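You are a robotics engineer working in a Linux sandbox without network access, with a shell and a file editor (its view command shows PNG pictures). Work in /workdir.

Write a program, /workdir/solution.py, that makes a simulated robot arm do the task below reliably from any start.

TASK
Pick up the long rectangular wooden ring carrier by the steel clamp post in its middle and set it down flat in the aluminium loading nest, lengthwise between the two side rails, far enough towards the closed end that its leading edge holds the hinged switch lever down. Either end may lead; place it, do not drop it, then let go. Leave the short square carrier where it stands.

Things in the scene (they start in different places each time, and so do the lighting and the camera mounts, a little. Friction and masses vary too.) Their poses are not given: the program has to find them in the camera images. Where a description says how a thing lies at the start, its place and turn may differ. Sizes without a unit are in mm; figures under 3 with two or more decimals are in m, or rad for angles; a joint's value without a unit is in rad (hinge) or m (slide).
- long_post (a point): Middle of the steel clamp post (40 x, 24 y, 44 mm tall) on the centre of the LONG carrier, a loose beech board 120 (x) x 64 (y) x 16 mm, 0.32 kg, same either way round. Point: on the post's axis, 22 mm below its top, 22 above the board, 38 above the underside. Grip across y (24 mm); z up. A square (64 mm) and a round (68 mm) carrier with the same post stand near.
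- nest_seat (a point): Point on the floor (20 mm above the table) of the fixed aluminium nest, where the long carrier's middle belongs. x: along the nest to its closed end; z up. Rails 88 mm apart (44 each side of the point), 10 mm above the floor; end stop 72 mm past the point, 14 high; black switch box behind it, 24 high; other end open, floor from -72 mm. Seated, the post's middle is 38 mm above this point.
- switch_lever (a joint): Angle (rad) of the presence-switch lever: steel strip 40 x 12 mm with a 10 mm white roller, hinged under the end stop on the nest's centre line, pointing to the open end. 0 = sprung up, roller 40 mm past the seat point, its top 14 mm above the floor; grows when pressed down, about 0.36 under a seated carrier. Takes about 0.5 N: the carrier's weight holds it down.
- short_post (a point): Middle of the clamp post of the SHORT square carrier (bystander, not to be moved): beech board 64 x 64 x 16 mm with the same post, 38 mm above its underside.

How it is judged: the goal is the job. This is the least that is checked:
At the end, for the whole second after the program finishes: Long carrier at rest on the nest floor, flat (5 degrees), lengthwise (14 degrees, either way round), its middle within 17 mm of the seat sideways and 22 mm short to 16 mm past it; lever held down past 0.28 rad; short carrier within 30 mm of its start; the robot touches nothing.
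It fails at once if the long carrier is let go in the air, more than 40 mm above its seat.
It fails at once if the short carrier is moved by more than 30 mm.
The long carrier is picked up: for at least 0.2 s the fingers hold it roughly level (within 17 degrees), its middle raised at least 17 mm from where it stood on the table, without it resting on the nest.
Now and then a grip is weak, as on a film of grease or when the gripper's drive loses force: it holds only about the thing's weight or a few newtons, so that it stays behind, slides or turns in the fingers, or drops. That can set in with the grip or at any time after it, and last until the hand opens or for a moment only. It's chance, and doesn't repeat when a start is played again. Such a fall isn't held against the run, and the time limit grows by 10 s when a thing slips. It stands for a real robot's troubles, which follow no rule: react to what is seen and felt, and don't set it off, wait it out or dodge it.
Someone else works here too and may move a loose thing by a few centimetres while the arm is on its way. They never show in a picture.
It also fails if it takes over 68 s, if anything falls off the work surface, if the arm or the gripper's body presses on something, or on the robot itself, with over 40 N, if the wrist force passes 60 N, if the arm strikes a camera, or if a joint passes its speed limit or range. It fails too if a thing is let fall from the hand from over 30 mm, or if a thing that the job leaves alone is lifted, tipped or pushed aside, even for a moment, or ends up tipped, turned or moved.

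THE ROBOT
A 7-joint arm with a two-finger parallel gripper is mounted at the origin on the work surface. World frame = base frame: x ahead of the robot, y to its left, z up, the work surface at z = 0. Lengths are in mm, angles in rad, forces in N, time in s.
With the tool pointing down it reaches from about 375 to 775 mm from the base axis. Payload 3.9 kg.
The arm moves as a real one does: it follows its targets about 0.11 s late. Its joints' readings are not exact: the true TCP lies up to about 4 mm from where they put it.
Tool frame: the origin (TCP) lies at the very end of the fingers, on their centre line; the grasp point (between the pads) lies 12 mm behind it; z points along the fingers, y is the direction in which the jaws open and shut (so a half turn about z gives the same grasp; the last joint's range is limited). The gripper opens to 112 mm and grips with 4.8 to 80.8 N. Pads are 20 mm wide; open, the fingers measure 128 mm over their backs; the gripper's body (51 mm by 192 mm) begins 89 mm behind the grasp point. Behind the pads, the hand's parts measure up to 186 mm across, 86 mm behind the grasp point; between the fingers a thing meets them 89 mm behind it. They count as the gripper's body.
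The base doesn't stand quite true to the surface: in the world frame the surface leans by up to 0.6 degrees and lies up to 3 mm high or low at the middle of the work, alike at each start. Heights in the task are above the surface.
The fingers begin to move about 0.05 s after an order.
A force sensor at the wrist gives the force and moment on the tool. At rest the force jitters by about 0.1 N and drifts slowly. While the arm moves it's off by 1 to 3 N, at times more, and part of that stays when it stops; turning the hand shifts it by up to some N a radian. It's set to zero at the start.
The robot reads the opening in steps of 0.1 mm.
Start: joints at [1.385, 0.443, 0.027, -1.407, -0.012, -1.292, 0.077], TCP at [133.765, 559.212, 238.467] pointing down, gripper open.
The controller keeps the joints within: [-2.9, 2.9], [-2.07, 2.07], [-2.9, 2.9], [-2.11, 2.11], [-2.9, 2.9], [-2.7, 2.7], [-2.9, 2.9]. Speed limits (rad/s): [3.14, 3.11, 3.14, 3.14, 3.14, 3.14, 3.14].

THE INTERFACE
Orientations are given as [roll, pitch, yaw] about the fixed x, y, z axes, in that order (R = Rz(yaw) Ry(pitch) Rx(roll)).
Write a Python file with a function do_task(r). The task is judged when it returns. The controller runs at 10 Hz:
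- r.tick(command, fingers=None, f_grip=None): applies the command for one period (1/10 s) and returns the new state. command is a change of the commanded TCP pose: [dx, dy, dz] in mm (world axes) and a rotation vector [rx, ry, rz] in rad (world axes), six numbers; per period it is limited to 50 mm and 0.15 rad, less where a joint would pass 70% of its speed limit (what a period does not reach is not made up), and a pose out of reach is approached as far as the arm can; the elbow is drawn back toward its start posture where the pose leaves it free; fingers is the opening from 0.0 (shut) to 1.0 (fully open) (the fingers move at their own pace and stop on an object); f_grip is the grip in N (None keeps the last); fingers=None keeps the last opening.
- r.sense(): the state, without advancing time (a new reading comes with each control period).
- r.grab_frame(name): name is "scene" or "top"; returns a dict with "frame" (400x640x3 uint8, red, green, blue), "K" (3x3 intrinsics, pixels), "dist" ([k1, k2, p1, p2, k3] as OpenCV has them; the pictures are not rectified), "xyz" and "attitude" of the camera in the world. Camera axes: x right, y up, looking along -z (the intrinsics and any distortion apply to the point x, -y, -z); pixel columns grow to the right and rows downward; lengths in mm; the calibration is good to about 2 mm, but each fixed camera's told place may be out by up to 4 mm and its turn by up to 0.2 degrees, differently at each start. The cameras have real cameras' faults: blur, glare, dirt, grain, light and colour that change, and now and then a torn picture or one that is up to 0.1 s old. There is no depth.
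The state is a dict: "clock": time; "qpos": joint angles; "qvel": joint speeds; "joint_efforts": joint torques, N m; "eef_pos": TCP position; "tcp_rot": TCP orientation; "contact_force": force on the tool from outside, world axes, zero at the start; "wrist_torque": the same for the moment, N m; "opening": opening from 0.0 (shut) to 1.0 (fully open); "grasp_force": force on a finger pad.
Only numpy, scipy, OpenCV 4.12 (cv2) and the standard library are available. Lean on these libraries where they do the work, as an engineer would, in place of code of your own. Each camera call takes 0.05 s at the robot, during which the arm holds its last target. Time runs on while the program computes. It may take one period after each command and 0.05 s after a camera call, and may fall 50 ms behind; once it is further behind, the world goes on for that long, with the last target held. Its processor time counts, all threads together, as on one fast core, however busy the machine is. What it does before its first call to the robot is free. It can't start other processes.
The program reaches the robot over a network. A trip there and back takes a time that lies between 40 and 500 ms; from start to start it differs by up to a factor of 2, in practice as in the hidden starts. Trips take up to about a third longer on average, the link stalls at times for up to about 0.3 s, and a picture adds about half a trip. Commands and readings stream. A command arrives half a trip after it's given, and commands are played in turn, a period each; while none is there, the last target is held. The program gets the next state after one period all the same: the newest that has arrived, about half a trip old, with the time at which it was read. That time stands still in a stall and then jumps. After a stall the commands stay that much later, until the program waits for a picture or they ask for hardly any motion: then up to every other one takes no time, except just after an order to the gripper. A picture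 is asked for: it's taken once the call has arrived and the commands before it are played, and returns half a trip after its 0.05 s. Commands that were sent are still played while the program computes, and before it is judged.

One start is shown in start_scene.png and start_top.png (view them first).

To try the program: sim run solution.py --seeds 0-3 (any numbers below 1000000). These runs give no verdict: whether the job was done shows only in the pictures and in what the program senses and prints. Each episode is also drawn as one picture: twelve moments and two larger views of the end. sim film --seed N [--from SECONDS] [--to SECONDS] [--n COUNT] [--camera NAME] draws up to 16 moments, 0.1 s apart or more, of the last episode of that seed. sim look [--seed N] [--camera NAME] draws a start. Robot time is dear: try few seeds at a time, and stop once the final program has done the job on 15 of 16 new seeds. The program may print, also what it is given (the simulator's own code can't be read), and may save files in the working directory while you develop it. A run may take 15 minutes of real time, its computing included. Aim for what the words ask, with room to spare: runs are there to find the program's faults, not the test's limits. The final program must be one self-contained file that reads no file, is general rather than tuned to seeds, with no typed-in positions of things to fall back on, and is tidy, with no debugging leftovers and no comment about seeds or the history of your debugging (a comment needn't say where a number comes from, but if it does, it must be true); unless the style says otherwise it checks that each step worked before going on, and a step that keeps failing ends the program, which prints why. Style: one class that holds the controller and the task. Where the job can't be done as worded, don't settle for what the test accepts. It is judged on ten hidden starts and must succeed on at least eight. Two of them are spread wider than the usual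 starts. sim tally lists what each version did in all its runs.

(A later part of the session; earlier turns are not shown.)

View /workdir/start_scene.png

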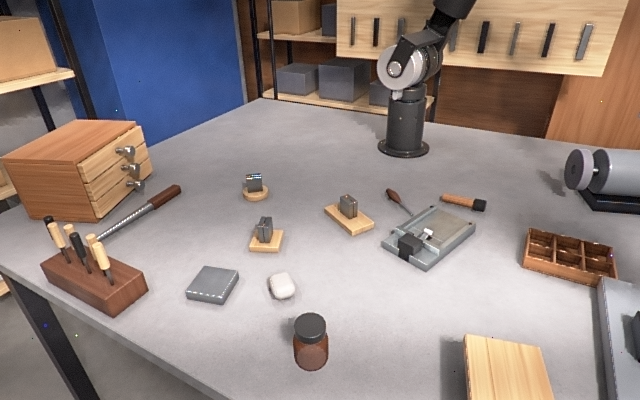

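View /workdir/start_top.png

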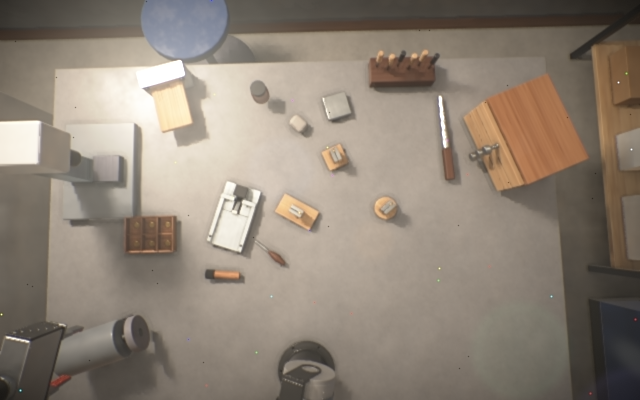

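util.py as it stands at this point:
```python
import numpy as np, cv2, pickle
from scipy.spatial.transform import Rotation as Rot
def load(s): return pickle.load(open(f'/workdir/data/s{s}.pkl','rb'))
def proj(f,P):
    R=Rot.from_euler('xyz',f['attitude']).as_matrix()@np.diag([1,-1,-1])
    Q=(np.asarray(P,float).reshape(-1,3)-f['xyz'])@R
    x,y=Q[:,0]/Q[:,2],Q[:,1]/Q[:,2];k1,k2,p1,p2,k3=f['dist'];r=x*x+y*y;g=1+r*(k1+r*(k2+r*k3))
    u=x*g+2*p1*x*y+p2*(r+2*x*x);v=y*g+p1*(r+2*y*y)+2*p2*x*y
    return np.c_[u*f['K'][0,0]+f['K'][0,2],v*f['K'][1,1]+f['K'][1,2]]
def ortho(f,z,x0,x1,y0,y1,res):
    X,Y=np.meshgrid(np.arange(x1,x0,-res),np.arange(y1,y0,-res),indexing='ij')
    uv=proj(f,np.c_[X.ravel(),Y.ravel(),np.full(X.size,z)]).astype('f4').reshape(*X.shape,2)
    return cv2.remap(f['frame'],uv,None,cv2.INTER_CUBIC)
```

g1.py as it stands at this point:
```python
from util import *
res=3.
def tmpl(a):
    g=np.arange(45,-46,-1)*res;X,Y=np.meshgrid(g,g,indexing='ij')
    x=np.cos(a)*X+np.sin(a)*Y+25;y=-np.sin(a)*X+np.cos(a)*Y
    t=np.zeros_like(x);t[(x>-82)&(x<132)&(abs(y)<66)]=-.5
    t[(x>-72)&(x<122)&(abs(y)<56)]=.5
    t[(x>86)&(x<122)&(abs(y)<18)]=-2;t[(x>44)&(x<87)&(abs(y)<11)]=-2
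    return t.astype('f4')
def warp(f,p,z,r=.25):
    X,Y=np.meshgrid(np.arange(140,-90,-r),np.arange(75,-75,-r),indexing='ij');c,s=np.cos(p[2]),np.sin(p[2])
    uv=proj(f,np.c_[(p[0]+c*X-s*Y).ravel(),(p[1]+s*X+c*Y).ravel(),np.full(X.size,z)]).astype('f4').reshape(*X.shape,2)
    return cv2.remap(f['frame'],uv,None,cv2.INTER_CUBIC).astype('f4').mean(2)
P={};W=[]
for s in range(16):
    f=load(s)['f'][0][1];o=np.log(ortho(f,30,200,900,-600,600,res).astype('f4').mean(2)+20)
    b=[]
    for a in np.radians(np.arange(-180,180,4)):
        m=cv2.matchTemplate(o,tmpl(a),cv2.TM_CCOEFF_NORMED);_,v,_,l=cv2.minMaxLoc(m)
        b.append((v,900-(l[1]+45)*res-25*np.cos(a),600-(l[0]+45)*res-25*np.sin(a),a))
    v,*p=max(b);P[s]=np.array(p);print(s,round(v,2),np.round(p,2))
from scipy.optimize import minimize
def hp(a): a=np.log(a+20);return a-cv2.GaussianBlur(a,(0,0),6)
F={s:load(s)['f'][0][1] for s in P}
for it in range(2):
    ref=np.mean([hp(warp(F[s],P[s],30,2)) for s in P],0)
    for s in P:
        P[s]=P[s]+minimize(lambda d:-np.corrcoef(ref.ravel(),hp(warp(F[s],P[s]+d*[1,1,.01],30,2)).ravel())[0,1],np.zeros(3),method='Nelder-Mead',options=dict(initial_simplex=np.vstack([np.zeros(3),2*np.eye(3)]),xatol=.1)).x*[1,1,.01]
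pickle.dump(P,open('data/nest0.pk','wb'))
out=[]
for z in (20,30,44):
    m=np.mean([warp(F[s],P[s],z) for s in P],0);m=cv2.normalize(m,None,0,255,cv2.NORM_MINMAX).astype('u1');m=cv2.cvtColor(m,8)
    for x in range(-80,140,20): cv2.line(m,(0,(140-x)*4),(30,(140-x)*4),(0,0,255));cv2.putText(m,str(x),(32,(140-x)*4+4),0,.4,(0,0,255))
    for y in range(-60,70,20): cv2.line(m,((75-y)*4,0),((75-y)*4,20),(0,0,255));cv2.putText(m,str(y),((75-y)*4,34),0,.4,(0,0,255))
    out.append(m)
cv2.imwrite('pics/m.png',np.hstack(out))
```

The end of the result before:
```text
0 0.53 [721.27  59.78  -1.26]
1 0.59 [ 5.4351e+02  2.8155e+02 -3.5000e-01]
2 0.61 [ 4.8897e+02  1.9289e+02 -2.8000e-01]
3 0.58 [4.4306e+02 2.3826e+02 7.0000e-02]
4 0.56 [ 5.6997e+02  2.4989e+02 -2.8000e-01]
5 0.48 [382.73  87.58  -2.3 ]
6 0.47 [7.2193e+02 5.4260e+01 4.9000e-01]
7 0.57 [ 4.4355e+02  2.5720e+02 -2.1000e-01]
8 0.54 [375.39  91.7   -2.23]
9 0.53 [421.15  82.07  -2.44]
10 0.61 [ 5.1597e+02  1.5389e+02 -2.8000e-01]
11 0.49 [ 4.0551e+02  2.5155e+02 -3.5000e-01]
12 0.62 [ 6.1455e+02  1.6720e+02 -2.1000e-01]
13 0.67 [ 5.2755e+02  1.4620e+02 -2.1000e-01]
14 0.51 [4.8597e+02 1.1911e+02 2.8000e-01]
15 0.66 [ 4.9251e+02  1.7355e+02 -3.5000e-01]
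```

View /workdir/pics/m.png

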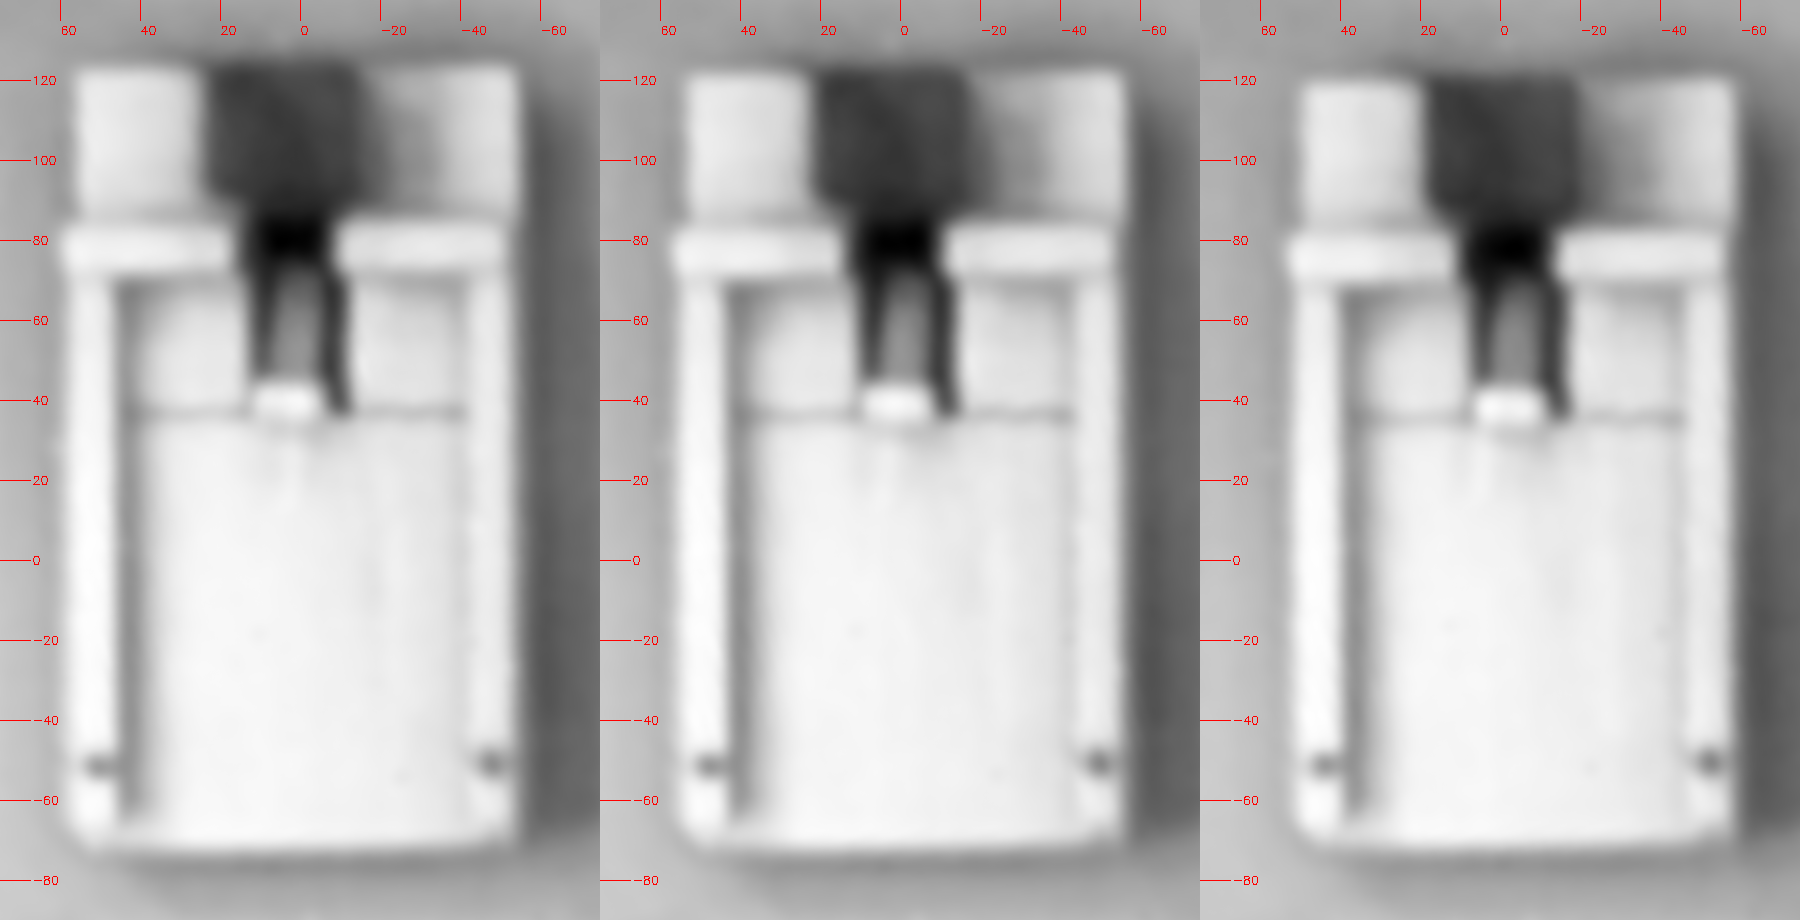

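```bash
cd /workdir; cat > g2.py <<'E'
from util import *
def wood(im):
    a=cv2.GaussianBlur(cv2.medianBlur(im,3).astype('f4'),(0,0),.6)
    L=np.log(a+12);w=L[...,0]-L[...,2];return w-np.median(w[120:300,200:460])
A=[];B=[]
for s in range(16):
    d=load(s)
    A.append(wood(d['f'][0][1]['frame'])[90:270,220:460]);B.append(wood(d['f'][1][1]['frame'])[140:320,170:410])
def mos(A): return cv2.resize(np.clip(np.vstack([np.hstack(A[i:i+4]) for i in range(0,16,4)])*220+30,0,255).astype('u1'),None,fx=2,fy=2)
cv2.imwrite('pics/m.png',mos(A));cv2.imwrite('pics/m2.png',mos(B))
E
python3 g2.py
```

View /workdir/pics/m.png

View /workdir/pics/m2.png

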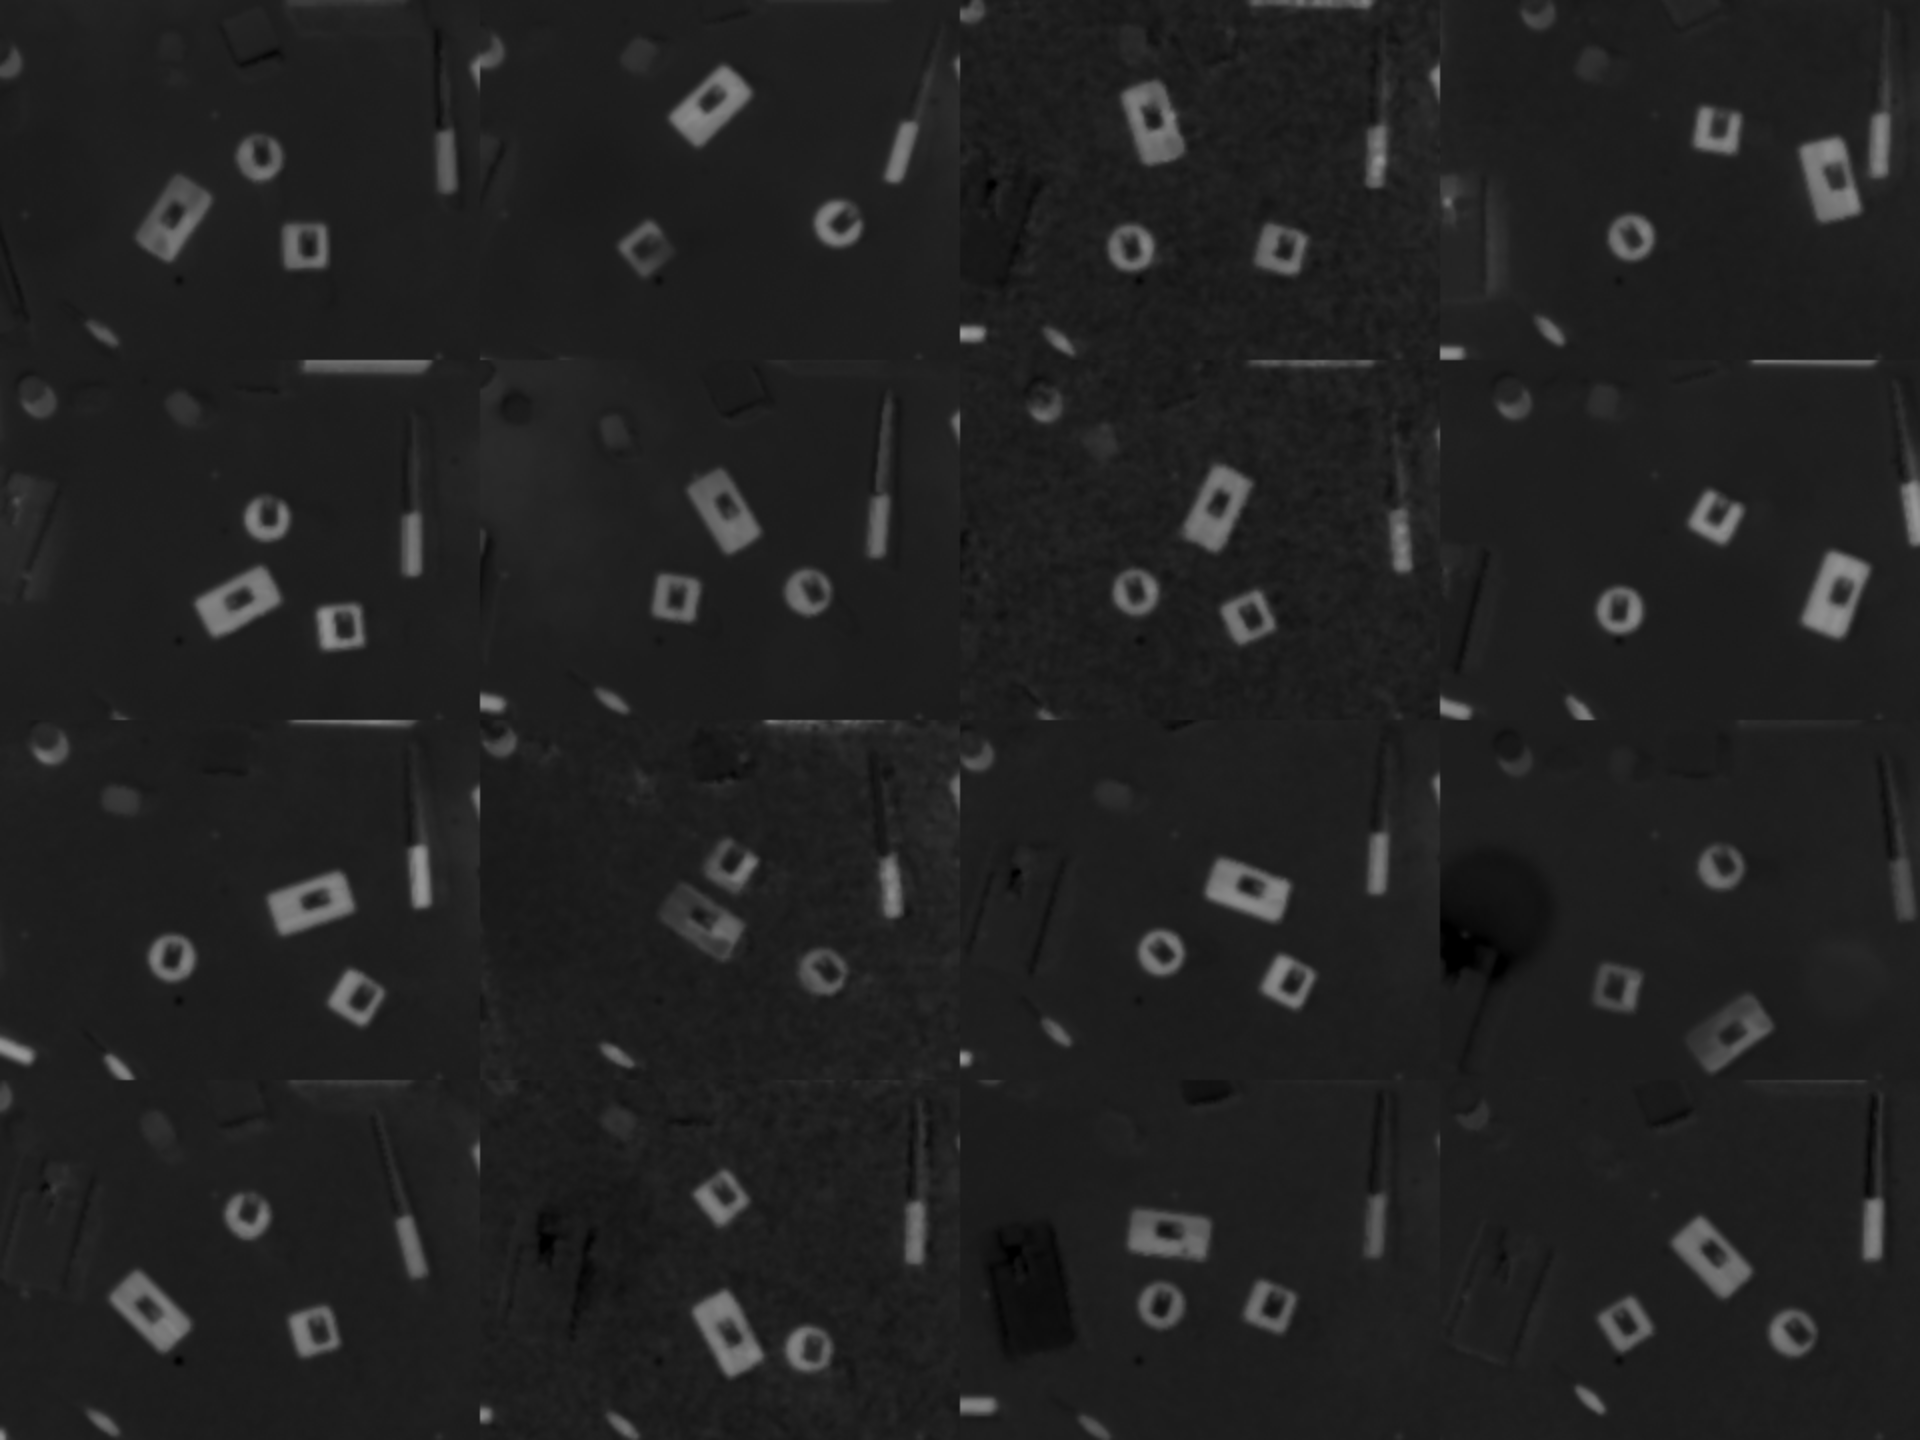

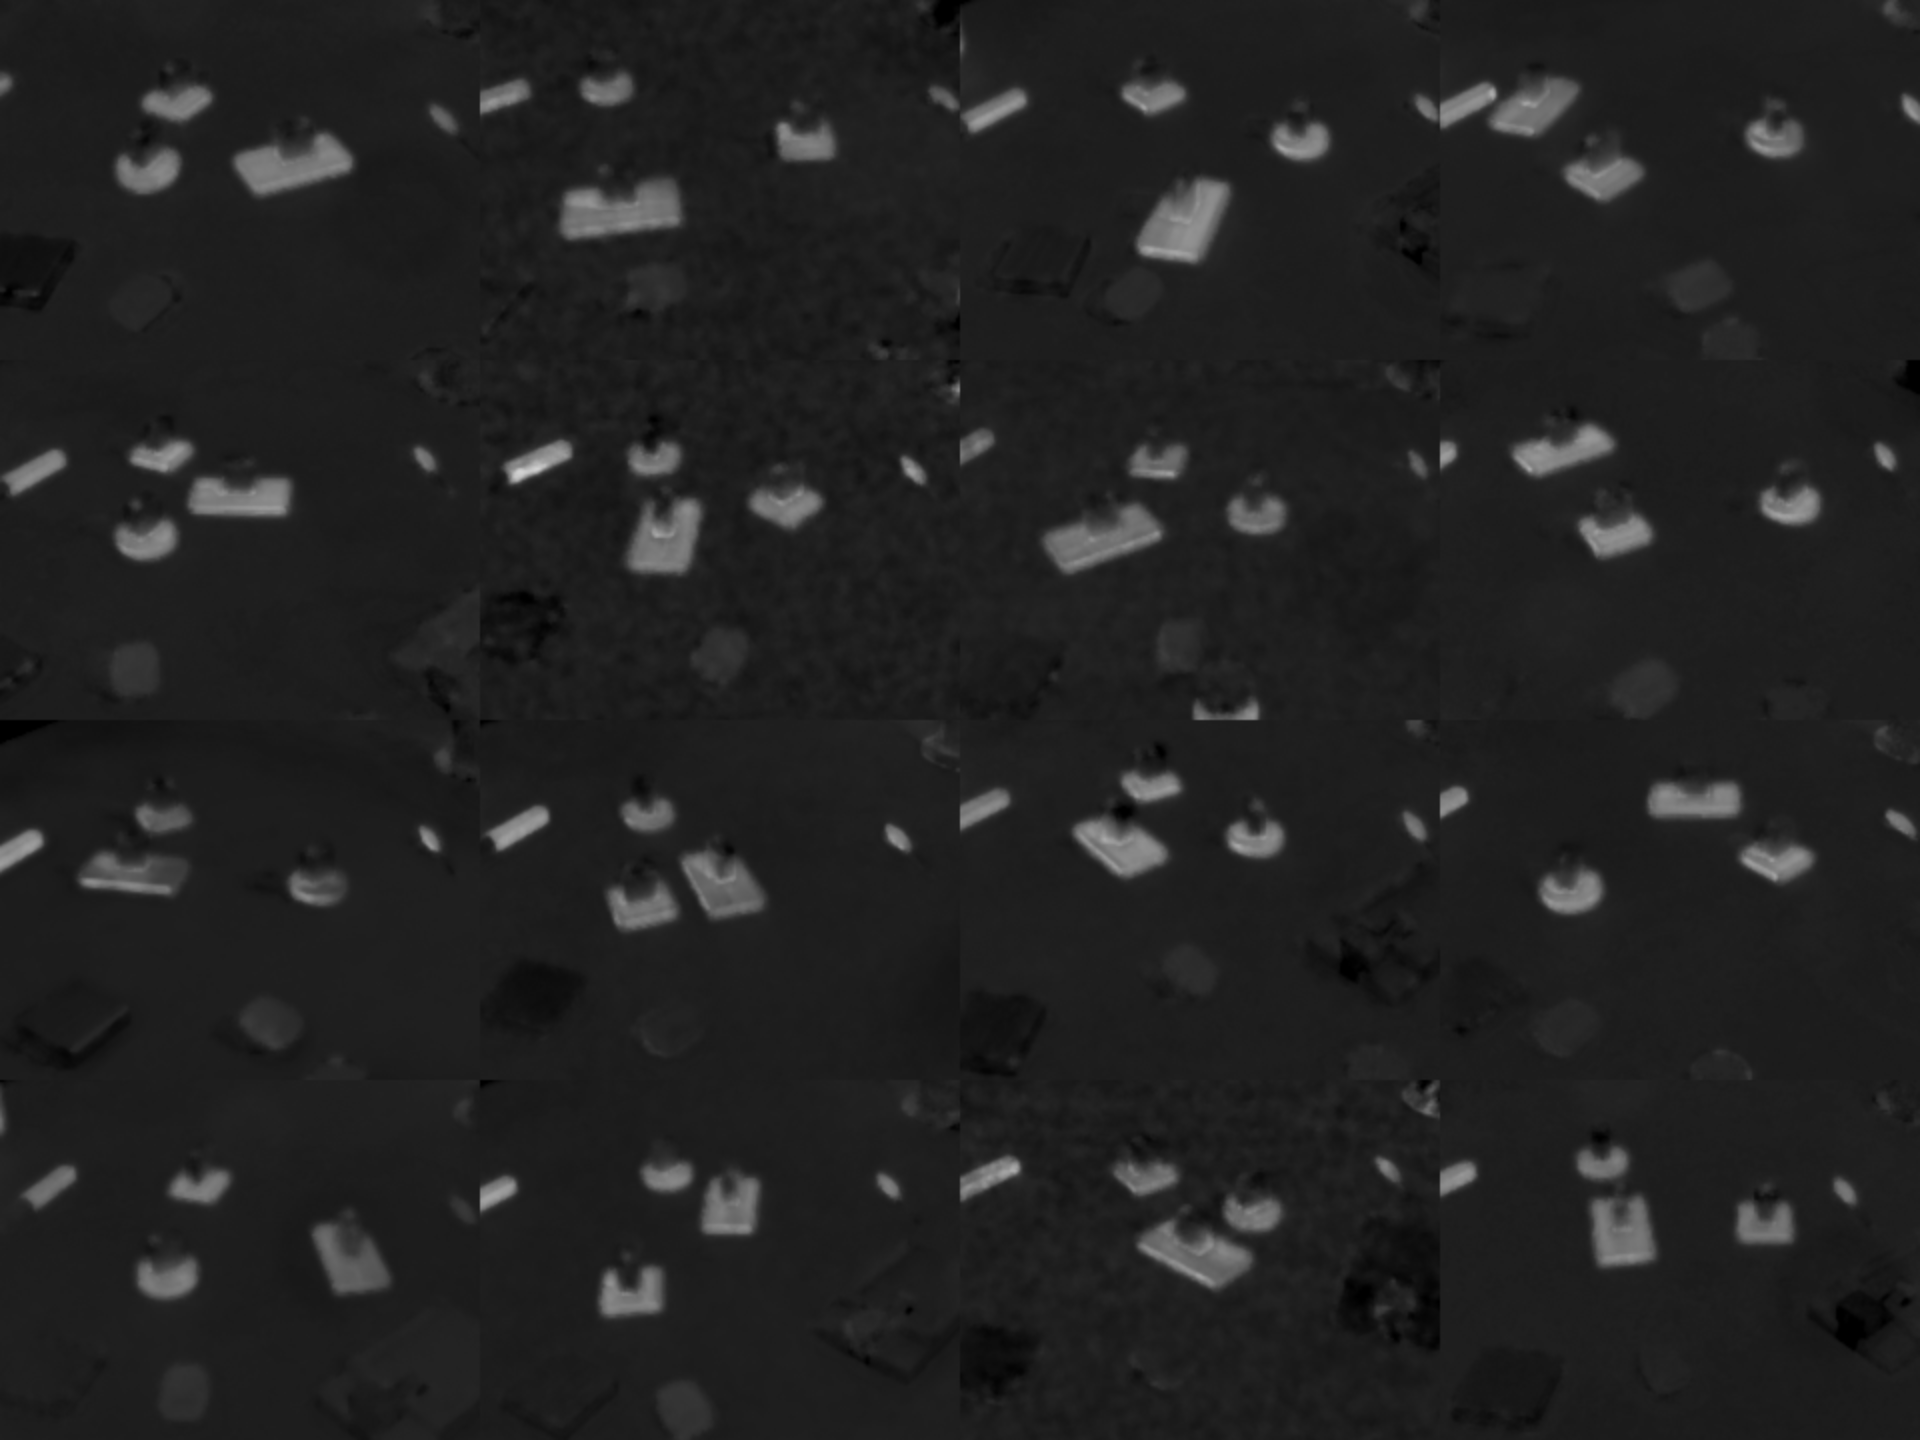

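```bash
cd /workdir; cat > vis.py <<'E'
"""Put the long ring carrier into the loading nest.

Both parts are found by fitting their 3D edges to the camera pictures. Lengths are in mm,
angles in rad, forces in N. A pose is [x, y, z, roll, pitch, yaw]; the origin of the carrier
is the middle of its underside, that of the nest is on the table below the seat point.
"""
from itertools import product
from types import SimpleNamespace

import cv2
import numpy as np
from scipy.ndimage import map_coordinates
from scipy.optimize import minimize
from scipy.spatial.transform import Rotation

cv2.setNumThreads(1)

# Geometry: solids as (low corner, high corner), edges as polylines; the nest is mirrored in y.
BOARD = ((-60, -32, 0), (60, 32, 16))
POST = ((-20, -12, 16), (20, 12, 60))
NEST_SOLIDS = [((-72, 0, 0), (122, 55, 20)), ((-62, 44, 0), (72, 55, 30)),
               ((72, 13, 0), (84, 55, 34)), ((86, -19, 0), (122, 19, 44))]
NEST_EDGES = [[(-72, 0, 20), (-72, 55, 20)],
              [(-62, 44, 30), (72, 44, 30)],
              [(-62, 55, 30), (72, 55, 30)],
              [(-72, 55, 0), (122, 55, 0), (122, 0, 0)],
              [(84, 55, 20), (122, 55, 20), (122, 13, 20)],
              [(72, 13, 34), (72, 55, 34), (84, 55, 34), (84, 13, 34), (72, 13, 34)],
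              [(86, 0, 44), (86, 19, 44), (122, 19, 44), (122, 0, 44)],
              [(86, 19, 44), (86, 19, 20), (122, 19, 20), (122, 19, 44)],
              [(122, 13, 0), (122, 13, 20)],
              [(122, 55, 0), (122, 55, 20)],
              [(36, 13, 20), (72, 13, 20)]]
FLOOR_Z = 20
MIRROR = np.array([1, -1, 1])


def wrap(angle, period=2 * np.pi):
    return (angle + period / 2) % period - period / 2


def rotation(pose):
    return Rotation.from_euler("xyz", pose[3:]).as_matrix()


def to_world(pose, points):
    return np.asarray(points, float) @ rotation(pose).T + pose[:3]


def to_local(pose, points):
    return (np.asarray(points, float) - pose[:3]) @ rotation(pose)


def make_view(shots):
    """Merge pictures of one camera into a log-brightness map and a wood-colour map."""
    first = shots[0]
    rgb = np.mean([shot["frame"] for shot in shots], axis=0, dtype=np.float32)
    log = np.log(cv2.GaussianBlur(rgb, (0, 0), 0.7) + 15)
    wood = cv2.medianBlur(log[..., 0] - log[..., 2], 3)
    axes = Rotation.from_euler("xyz", first["attitude"]).as_matrix() * [1, -1, -1]
    return SimpleNamespace(eye=np.array(first["xyz"], float), axes=axes,
                           K=np.array(first["K"], float), dist=np.array(first["dist"], float),
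                           grey=log.mean(axis=2), wood=wood - np.median(wood))


def project(view, points):
    """World points to pixels, as complex numbers column + i row."""
    in_camera = (points - view.eye) @ view.axes
    pixels = cv2.projectPoints(in_camera, np.zeros(3), np.zeros(3), view.K, view.dist)[0]
    return pixels[:, 0, 0] + 1j * pixels[:, 0, 1]


def plan_view(view, image, corner, size, cell):
    """Resample an image onto the level plane through corner: columns along x, rows along y."""
    to_camera = view.axes.T @ np.column_stack([[cell, 0, 0], [0, cell, 0], corner - view.eye])
    maps = cv2.initUndistortRectifyMap(view.K, view.dist, None, np.linalg.inv(to_camera),
                                       (size, size), cv2.CV_32FC1)
    return cv2.remap(image, *maps, cv2.INTER_LINEAR, borderMode=cv2.BORDER_REPLICATE)


def edge_field(image, order, knee):
    """Gradient direction as a complex number whose size saturates; order 2 ignores polarity."""
    grad = (cv2.Scharr(image, -1, 1, 0) + 1j * cv2.Scharr(image, -1, 0, 1)) / 32
    size = np.abs(grad) + 1e-6
    return (grad / size) ** order * (size / (size + knee))


def visible_samples(segments, solids, eye):
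    """Points along the segments that no solid hides from the eye, with their directions."""
    points, directions = [], []
    for start, end in np.array(segments, float):
        length = np.linalg.norm(end - start)
        count = int(length / 4)
        points.append(start + np.outer((np.arange(count) + 0.5) / count, end - start))
        directions.append(np.tile((end - start) / length, (count, 1)))
    points, directions = np.vstack(points), np.vstack(directions)
    solids = np.sort(np.array(solids, float), axis=1) + [[0.3], [-0.3]]
    hits = (solids - points[:, None, None]) / (eye - points + 1e-9)[:, None, None]
    enter, leave = hits.min(axis=2).max(axis=2), hits.max(axis=2).min(axis=2)
    seen = ~((enter < leave) & (leave > 0)).any(axis=1)
    return points[seen], directions[seen]


def nest_edges(eye):
    segments = [np.array(pair) * side for line in NEST_EDGES
                for pair in zip(line, line[1:]) for side in (1, MIRROR)]
    solids = [np.array(solid) * side for solid in NEST_SOLIDS for side in (1, MIRROR)]
    return visible_samples(segments, solids, eye)


def carrier_edges(eye):
    """The board's silhouette, running anticlockwise as seen from the eye."""
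    box = np.array(BOARD, float)
    facing = [eye < box[0], eye > box[1]]
    segments = []
    for axis, i, j in product(range(3), (0, 1), (0, 1)):
        a, b = (axis + 1) % 3, (axis + 2) % 3
        if facing[i][a] != facing[j][b]:
            ends = box.copy()
            ends[:, a], ends[:, b] = box[i, a], box[j, b]
            turn = np.cross(*(ends - box.mean(axis=0))) @ (eye - box.mean(axis=0))
            segments.append(ends if turn > 0 else ends[::-1])
    return visible_samples(segments, [POST], eye)


NEST = SimpleNamespace(edges=nest_edges, channel="grey", order=2, knee=0.06, height=28, radius=145)
CARRIER = SimpleNamespace(edges=carrier_edges, channel="wood", order=1, knee=0.06, height=12,
                          radius=85)


def search(view, model, centre, reach, yaws, cell, count=1):
    """The best level poses of the model within reach of centre, by template matching."""
    half, span = int(model.radius / cell), int(reach / cell)
    corner = centre + [-(half + span) * cell, -(half + span) * cell, model.height]
    plan = plan_view(view, getattr(view, model.channel), corner, 2 * (half + span) + 1, cell)
    field = edge_field(plan, model.order, model.knee / 2).astype(np.complex64)
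    field = field.view(np.float32).reshape(*plan.shape, 2)

    def on_plane(points):
        rays = points - view.eye
        flat = view.eye + rays * (corner[2] - view.eye[2]) / rays[:, 2:] - centre
        return (flat[:, 0] + 1j * flat[:, 1]) / cell

    scores = []
    for yaw in yaws:
        pose = np.r_[centre, 0, 0, yaw]
        points, directions = model.edges(to_local(pose, view.eye))
        at = on_plane(to_world(pose, points))
        normal = 1j * (on_plane(to_world(pose, points + directions)) - at)
        template = np.zeros((2 * half + 1, 2 * half + 1), np.complex64)
        rows, cols = np.clip(np.round([at.imag, at.real]).astype(int) + half, 0, 2 * half)
        np.add.at(template, (rows, cols), (normal / np.abs(normal)) ** model.order / len(at))
        template = template.view(np.float32).reshape(*template.shape, 2)
        scores.append(cv2.matchTemplate(field, template, cv2.TM_CCORR))
    scores = np.array(scores)
    poses = []
    for _ in range(count):
        k, row, col = np.unravel_index(scores.argmax(), scores.shape)
        poses.append(np.r_[centre + [(col - span) * cell, (row - span) * cell, 0], 0, 0, yaws[k]])
        near = int(15 / cell)
        scores[:, max(row - near, 0):row + near + 1, max(col - near, 0):col + near + 1] = -1
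    return poses


def refine(views, model, pose, free=(0, 1, 5)):
    """Adjust the free pose coordinates to the edges; returns the pose and a score up to 1."""
    terms = []
    for view in views:
        points, directions = model.edges(to_local(pose, view.eye))
        at = project(view, to_world(pose, points))
        normal = -1j * (project(view, to_world(pose, points + directions)) - at)
        field = edge_field(getattr(view, model.channel), model.order, model.knee)
        terms.append((view, points, field, np.conj(normal / np.abs(normal)) ** model.order))
    basis = np.diag([1, 1, 1, 0.03, 0.02, 0.015])[list(free)]

    def cost(step):
        total = 0
        for view, points, field, normal in terms:
            at = project(view, to_world(pose + step @ basis, points))
            total -= np.mean((map_coordinates(field, [at.imag, at.real], order=1) * normal).real)
        return total / len(terms)

    simplex = np.vstack([np.zeros(len(free)), 2.5 * np.eye(len(free))])
    best = minimize(cost, simplex[0], method="Nelder-Mead",
                    options=dict(initial_simplex=simplex, xatol=0.15, fatol=1e-3))
    return pose + best.x @ basis, -best.fun


def find_near(view, model, pose, reach, turn):
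    """Fit the model in one view, within reach and turn of a pose and at its height."""
    yaws = pose[5] + np.linspace(-turn, turn, 2 * int(np.ceil(turn / 0.07)) + 1)
    return refine([view], model, search(view, model, pose[:3], reach, yaws, 2.5)[0])
E
cat > t1.py <<'E'
from vis import *
import util,time,sys
def draw(f,v,model,pose,im):
    p,_=model.edges(to_local(pose,v.eye))
    for z in project(v,to_world(pose,p)): cv2.circle(im,(int((z.real+.5)*4),int((z.imag+.5)*4)),1,(255,0,0),-1)
def crop(f,v,model,pose,h=220):
    im=cv2.resize(f['frame'],None,fx=4,fy=4,interpolation=cv2.INTER_CUBIC);draw(f,v,model,pose,im)
    c=project(v,to_world(pose,[[25 if model is NEST else 0,0,20]]))[0]*4
    return cv2.getRectSubPix(im,(2*h,2*h),(c.real,c.imag))
if __name__=='__main__':
  np.set_printoptions(precision=2,suppress=True,linewidth=200)
  for model,nm in((NEST,'m'),(CARRIER,'m2')):
    A=[]
    for s in range(16):
        d=util.load(s);ft,fs=d['f'][0][1],d['f'][1][1];t=time.process_time()
        T,S=make_view([ft]),make_view([fs])
        c=search(T,model,np.array([550.,0,0]),420,np.arange(0,2*np.pi if model is NEST else np.pi,.09),4,4)
        t1=time.process_time()-t
        r=sorted([refine([T],model,p) for p in c],key=lambda x:-x[1])
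        p,sc=r[0];q,sq=find_near(S,model,p,20,.05)
        p2,_=refine([make_view([d['f'][2][1]])],model,p);q2,_=refine([make_view([d['f'][3][1]])],model,q)
        print(s,p[[0,1,5]],np.array([x[1] for x in r]),'scene',round(sq,2),(q-p)[[0,1,5]]*[1,1,57],'rep',(p2-p)[[0,1,5]]*[1,1,57],(q2-q)[[0,1,5]]*[1,1,57],round(t1,2),round(time.process_time()-t,2))
        A+=[cv2.resize(crop(ft,T,model,p,170),(330,330)),cv2.resize(crop(fs,S,model,q,240 if model is NEST else 170),(330,330))]
    A+=[A[0]*0]*4
    cv2.imwrite(f'pics/{nm}.png',np.vstack([np.hstack(A[i:i+6]) for i in range(0,36,6)])[...,::-1])
E
python3 t1.py
```

View /workdir/pics/m.png

```text
0 [417.8  267.86   0.32] [0.47 0.46 0.25 0.21] scene 0.39 [14.86 -4.13 -0.59] rep [0. 0. 0.] [ 0.07 -0.16  0.11] 1.16 1.5
1 [545.36 281.93   5.94] [0.45 0.45 0.45 0.27] scene 0.39 [-6.63 -1.35  0.06] rep [0. 0. 0.] [-0.39  0.02 -0.23] 1.08 1.41
2 [490.34 195.14   5.99] [0.52 0.52 0.52 0.35] scene 0.35 [3.28 2.35 1.31] rep [-0.09  0.    0.05] [-3.6   0.3  -0.13] 1.07 1.42
3 [442.06 240.73   0.06] [0.48 0.33 0.29 0.25] scene 0.46 [ 5.02  2.49 -0.24] rep [-0.02  0.04 -0.05] [-0.   -0.16  0.09] 1.08 1.39
4 [570.18 251.67   5.98] [0.49 0.49 0.48 0.33] scene 0.37 [1.56 0.98 0.58] rep [-0.03  0.12 -0.06] [ 0.02 -0.02 -0.02] 1.06 1.4
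5 [478.03 288.59   6.13] [0.44 0.42 0.3  0.3 ] scene 0.51 [ 3.13 -0.95  0.44] rep [0. 0. 0.] [ 0.15  0.05 -0.01] 1.07 1.39
6 [477.51 286.7    6.2 ] [0.45 0.45 0.38 0.25] scene 0.41 [ 8.22  3.78 -0.74] rep [-0.1   0.03  0.04] [-0.15  0.19 -0.2 ] 1.07 1.41
7 [443.37 257.47   6.09] [0.48 0.4  0.34 0.29] scene 0.44 [ 4.96  3.82 -0.07] rep [0. 0. 0.] [ 0.11 -0.04  0.  ] 0.87 1.12
8 [505.01 310.52   0.2 ] [0.52 0.5  0.4  0.2 ] scene 0.42 [10.34  2.   -0.24] rep [-0.18 -0.1   0.02] [-0.05  0.02  0.03] 0.84 1.17
9 [483.48 301.77   0.18] [0.39 0.29 0.26 0.21] scene 0.43 [-0.75  1.29  0.19] rep [ 0.07 -0.15  0.17] [-0.13  0.04 -0.01] 0.8 1.05
10 [517.16 151.68   6.03] [0.51 0.51 0.48 0.34] scene 0.38 [ 5.05  9.43 -2.17] rep [0. 0. 0.] [-0.03  0.15 -0.1 ] 1.0 1.24
11 [404.84 250.94   5.95] [0.42 0.42 0.4  0.27] scene 0.34 [ 5.02 -1.57  0.64] rep [ 0.07 -0.02 -0.22] [ 0.15 -0.09 -0.05] 0.84 1.07
12 [613.86 168.66   6.06] [0.51 0.49 0.38 0.37] scene 0.43 [ 4.94  1.64 -0.14] rep [0. 0. 0.] [0. 0. 0.] 0.88 1.14
13 [527.15 145.49   6.11] [0.52 0.52 0.49 0.39] scene 0.44 [-2.3  -0.41  0.36] rep [ 0.01 -0.07  0.05] [0. 0. 0.] 0.77 1.06
14 [485.18 120.4    0.26] [0.5  0.47 0.39 0.32] scene 0.47 [ 7.21  0.37 -0.26] rep [ 0.09  0.15 -0.17] [-0.08 -0.01 -0.06] 0.83 1.06
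15 [492.35 172.61   5.96] [0.53 0.51 0.38 0.29] scene 0.42 [ 4.79 -1.66  0.07] rep [ 0.11 -0.05 -0.  ] [0.07 0.1  0.02] 0.89 1.14
0 [521.81 -28.76   2.53] [0.43 0.31 0.26 0.23] scene 0.57 [ 9.2  -4.53  0.65] rep [ 0.03 -0.03  0.14] [-0.07 -0.03  0.03] 0.27 0.46
1 [ 698.95 -131.3     2.35] [0.59 0.32 0.28 0.27] scene 0.51 [-9.27 -7.16 -0.69] rep [ 0.02 -0.06 -0.12] [-0.33 -0.01 -0.03] 0.25 0.49
2 [677.51 -71.37   0.34] [0.52 0.33 0.3  0.26] scene 0.55 [-5.89  6.38 -2.73] rep [ 0.28  0.17 -0.05] [-0.06 -0.14  0.09] 0.31 0.51
3 [ 570.6  -351.36    0.25] [0.55 0.55 0.33 0.31] scene 0.5 [-5.64  1.01 -3.76] rep [-0.   -0.09 -0.07] [-0.19 -0.22  0.09] 0.25 0.45
4 [ 491.5  -123.73    2.08] [0.57 0.33 0.29 0.29] scene 0.57 [-1.94 -4.38 -1.55] rep [ 0.03  0.04 -0.13] [-0.16  0.07 -0.28] 0.28 0.47
5 [ 617.09 -149.62    0.52] [0.53 0.53 0.53 0.28] scene 0.52 [ 1.95 -3.2  -0.22] rep [-0.01  0.   -0.08] [0.1  0.34 0.2 ] 0.26 0.46
6 [ 638.06 -172.22    2.73] [0.53 0.53 0.32 0.3 ] scene 0.53 [-0.   -0.24 -0.98] rep [-0.41  0.29  0.01] [-0.45  0.76 -0.35] 0.26 0.46
7 [ 503.38 -358.19    2.78] [0.6  0.35 0.31 0.29] scene 0.59 [-7.55 -0.17 -1.29] rep [ 0.13 -0.07 -0.09] [0.08 0.12 0.02] 0.25 0.46
8 [ 579.93 -261.58    1.92] [0.57 0.57 0.3  0.25] scene 0.45 [-2.69  0.61 -2.56] rep [0.09 0.08 0.03] [-0.04 -0.09  0.  ] 0.26 0.45
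9 [ 553.52 -113.84    0.94] [0.33 0.31 0.24 0.24] scene 0.53 [-2.78  5.81  0.01] rep [-0.24 -1.08 -0.23] [ 0.68 -0.04 -0.62] 0.28 0.46
10 [ 579.49 -223.09    1.25] [0.59 0.59 0.29 0.24] scene 0.6 [-1.72  4.98 -0.54] rep [ 0.11  0.14 -0.  ] [0. 0. 0.] 0.3 0.54
11 [ 373.85 -199.44    2.19] [0.35 0.23 0.23 0.22] scene 0.54 [ 4.81 -2.78 -2.46] rep [ 0.    0.35 -0.77] [ 0.2  -0.19 -0.11] 0.26 0.46
12 [500.41  -4.79   0.79] [0.57 0.57 0.32 0.29] scene 0.48 [ 4.22  1.97 -0.38] rep [ 0.66  0.25 -0.28] [-0.02 -0.09  0.1 ] 0.28 0.49
13 [ 462.53 -144.9     0.48] [0.58 0.58 0.32 0.27] scene 0.53 [-7.71 -3.29 -0.03] rep [ 0.06  0.49 -0.17] [-0.06  0.1  -0.17] 0.36 0.57
14 [598.97 -93.36   1.46] [0.51 0.51 0.51 0.33] scene 0.56 [-0.02  0.82 -0.79] rep [ 0.25 -0.14  0.31] [-0.14 -0.8   0.39] 0.28 0.51
15 [ 575.43 -168.65    0.75] [0.55 0.55 0.31 0.3 ] scene 0.52 [ 0.67 -0.68  0.74] rep [ 0.38 -0.07  0.73] [ 0.12 -0.09 -0.04] 0.26 0.47
```

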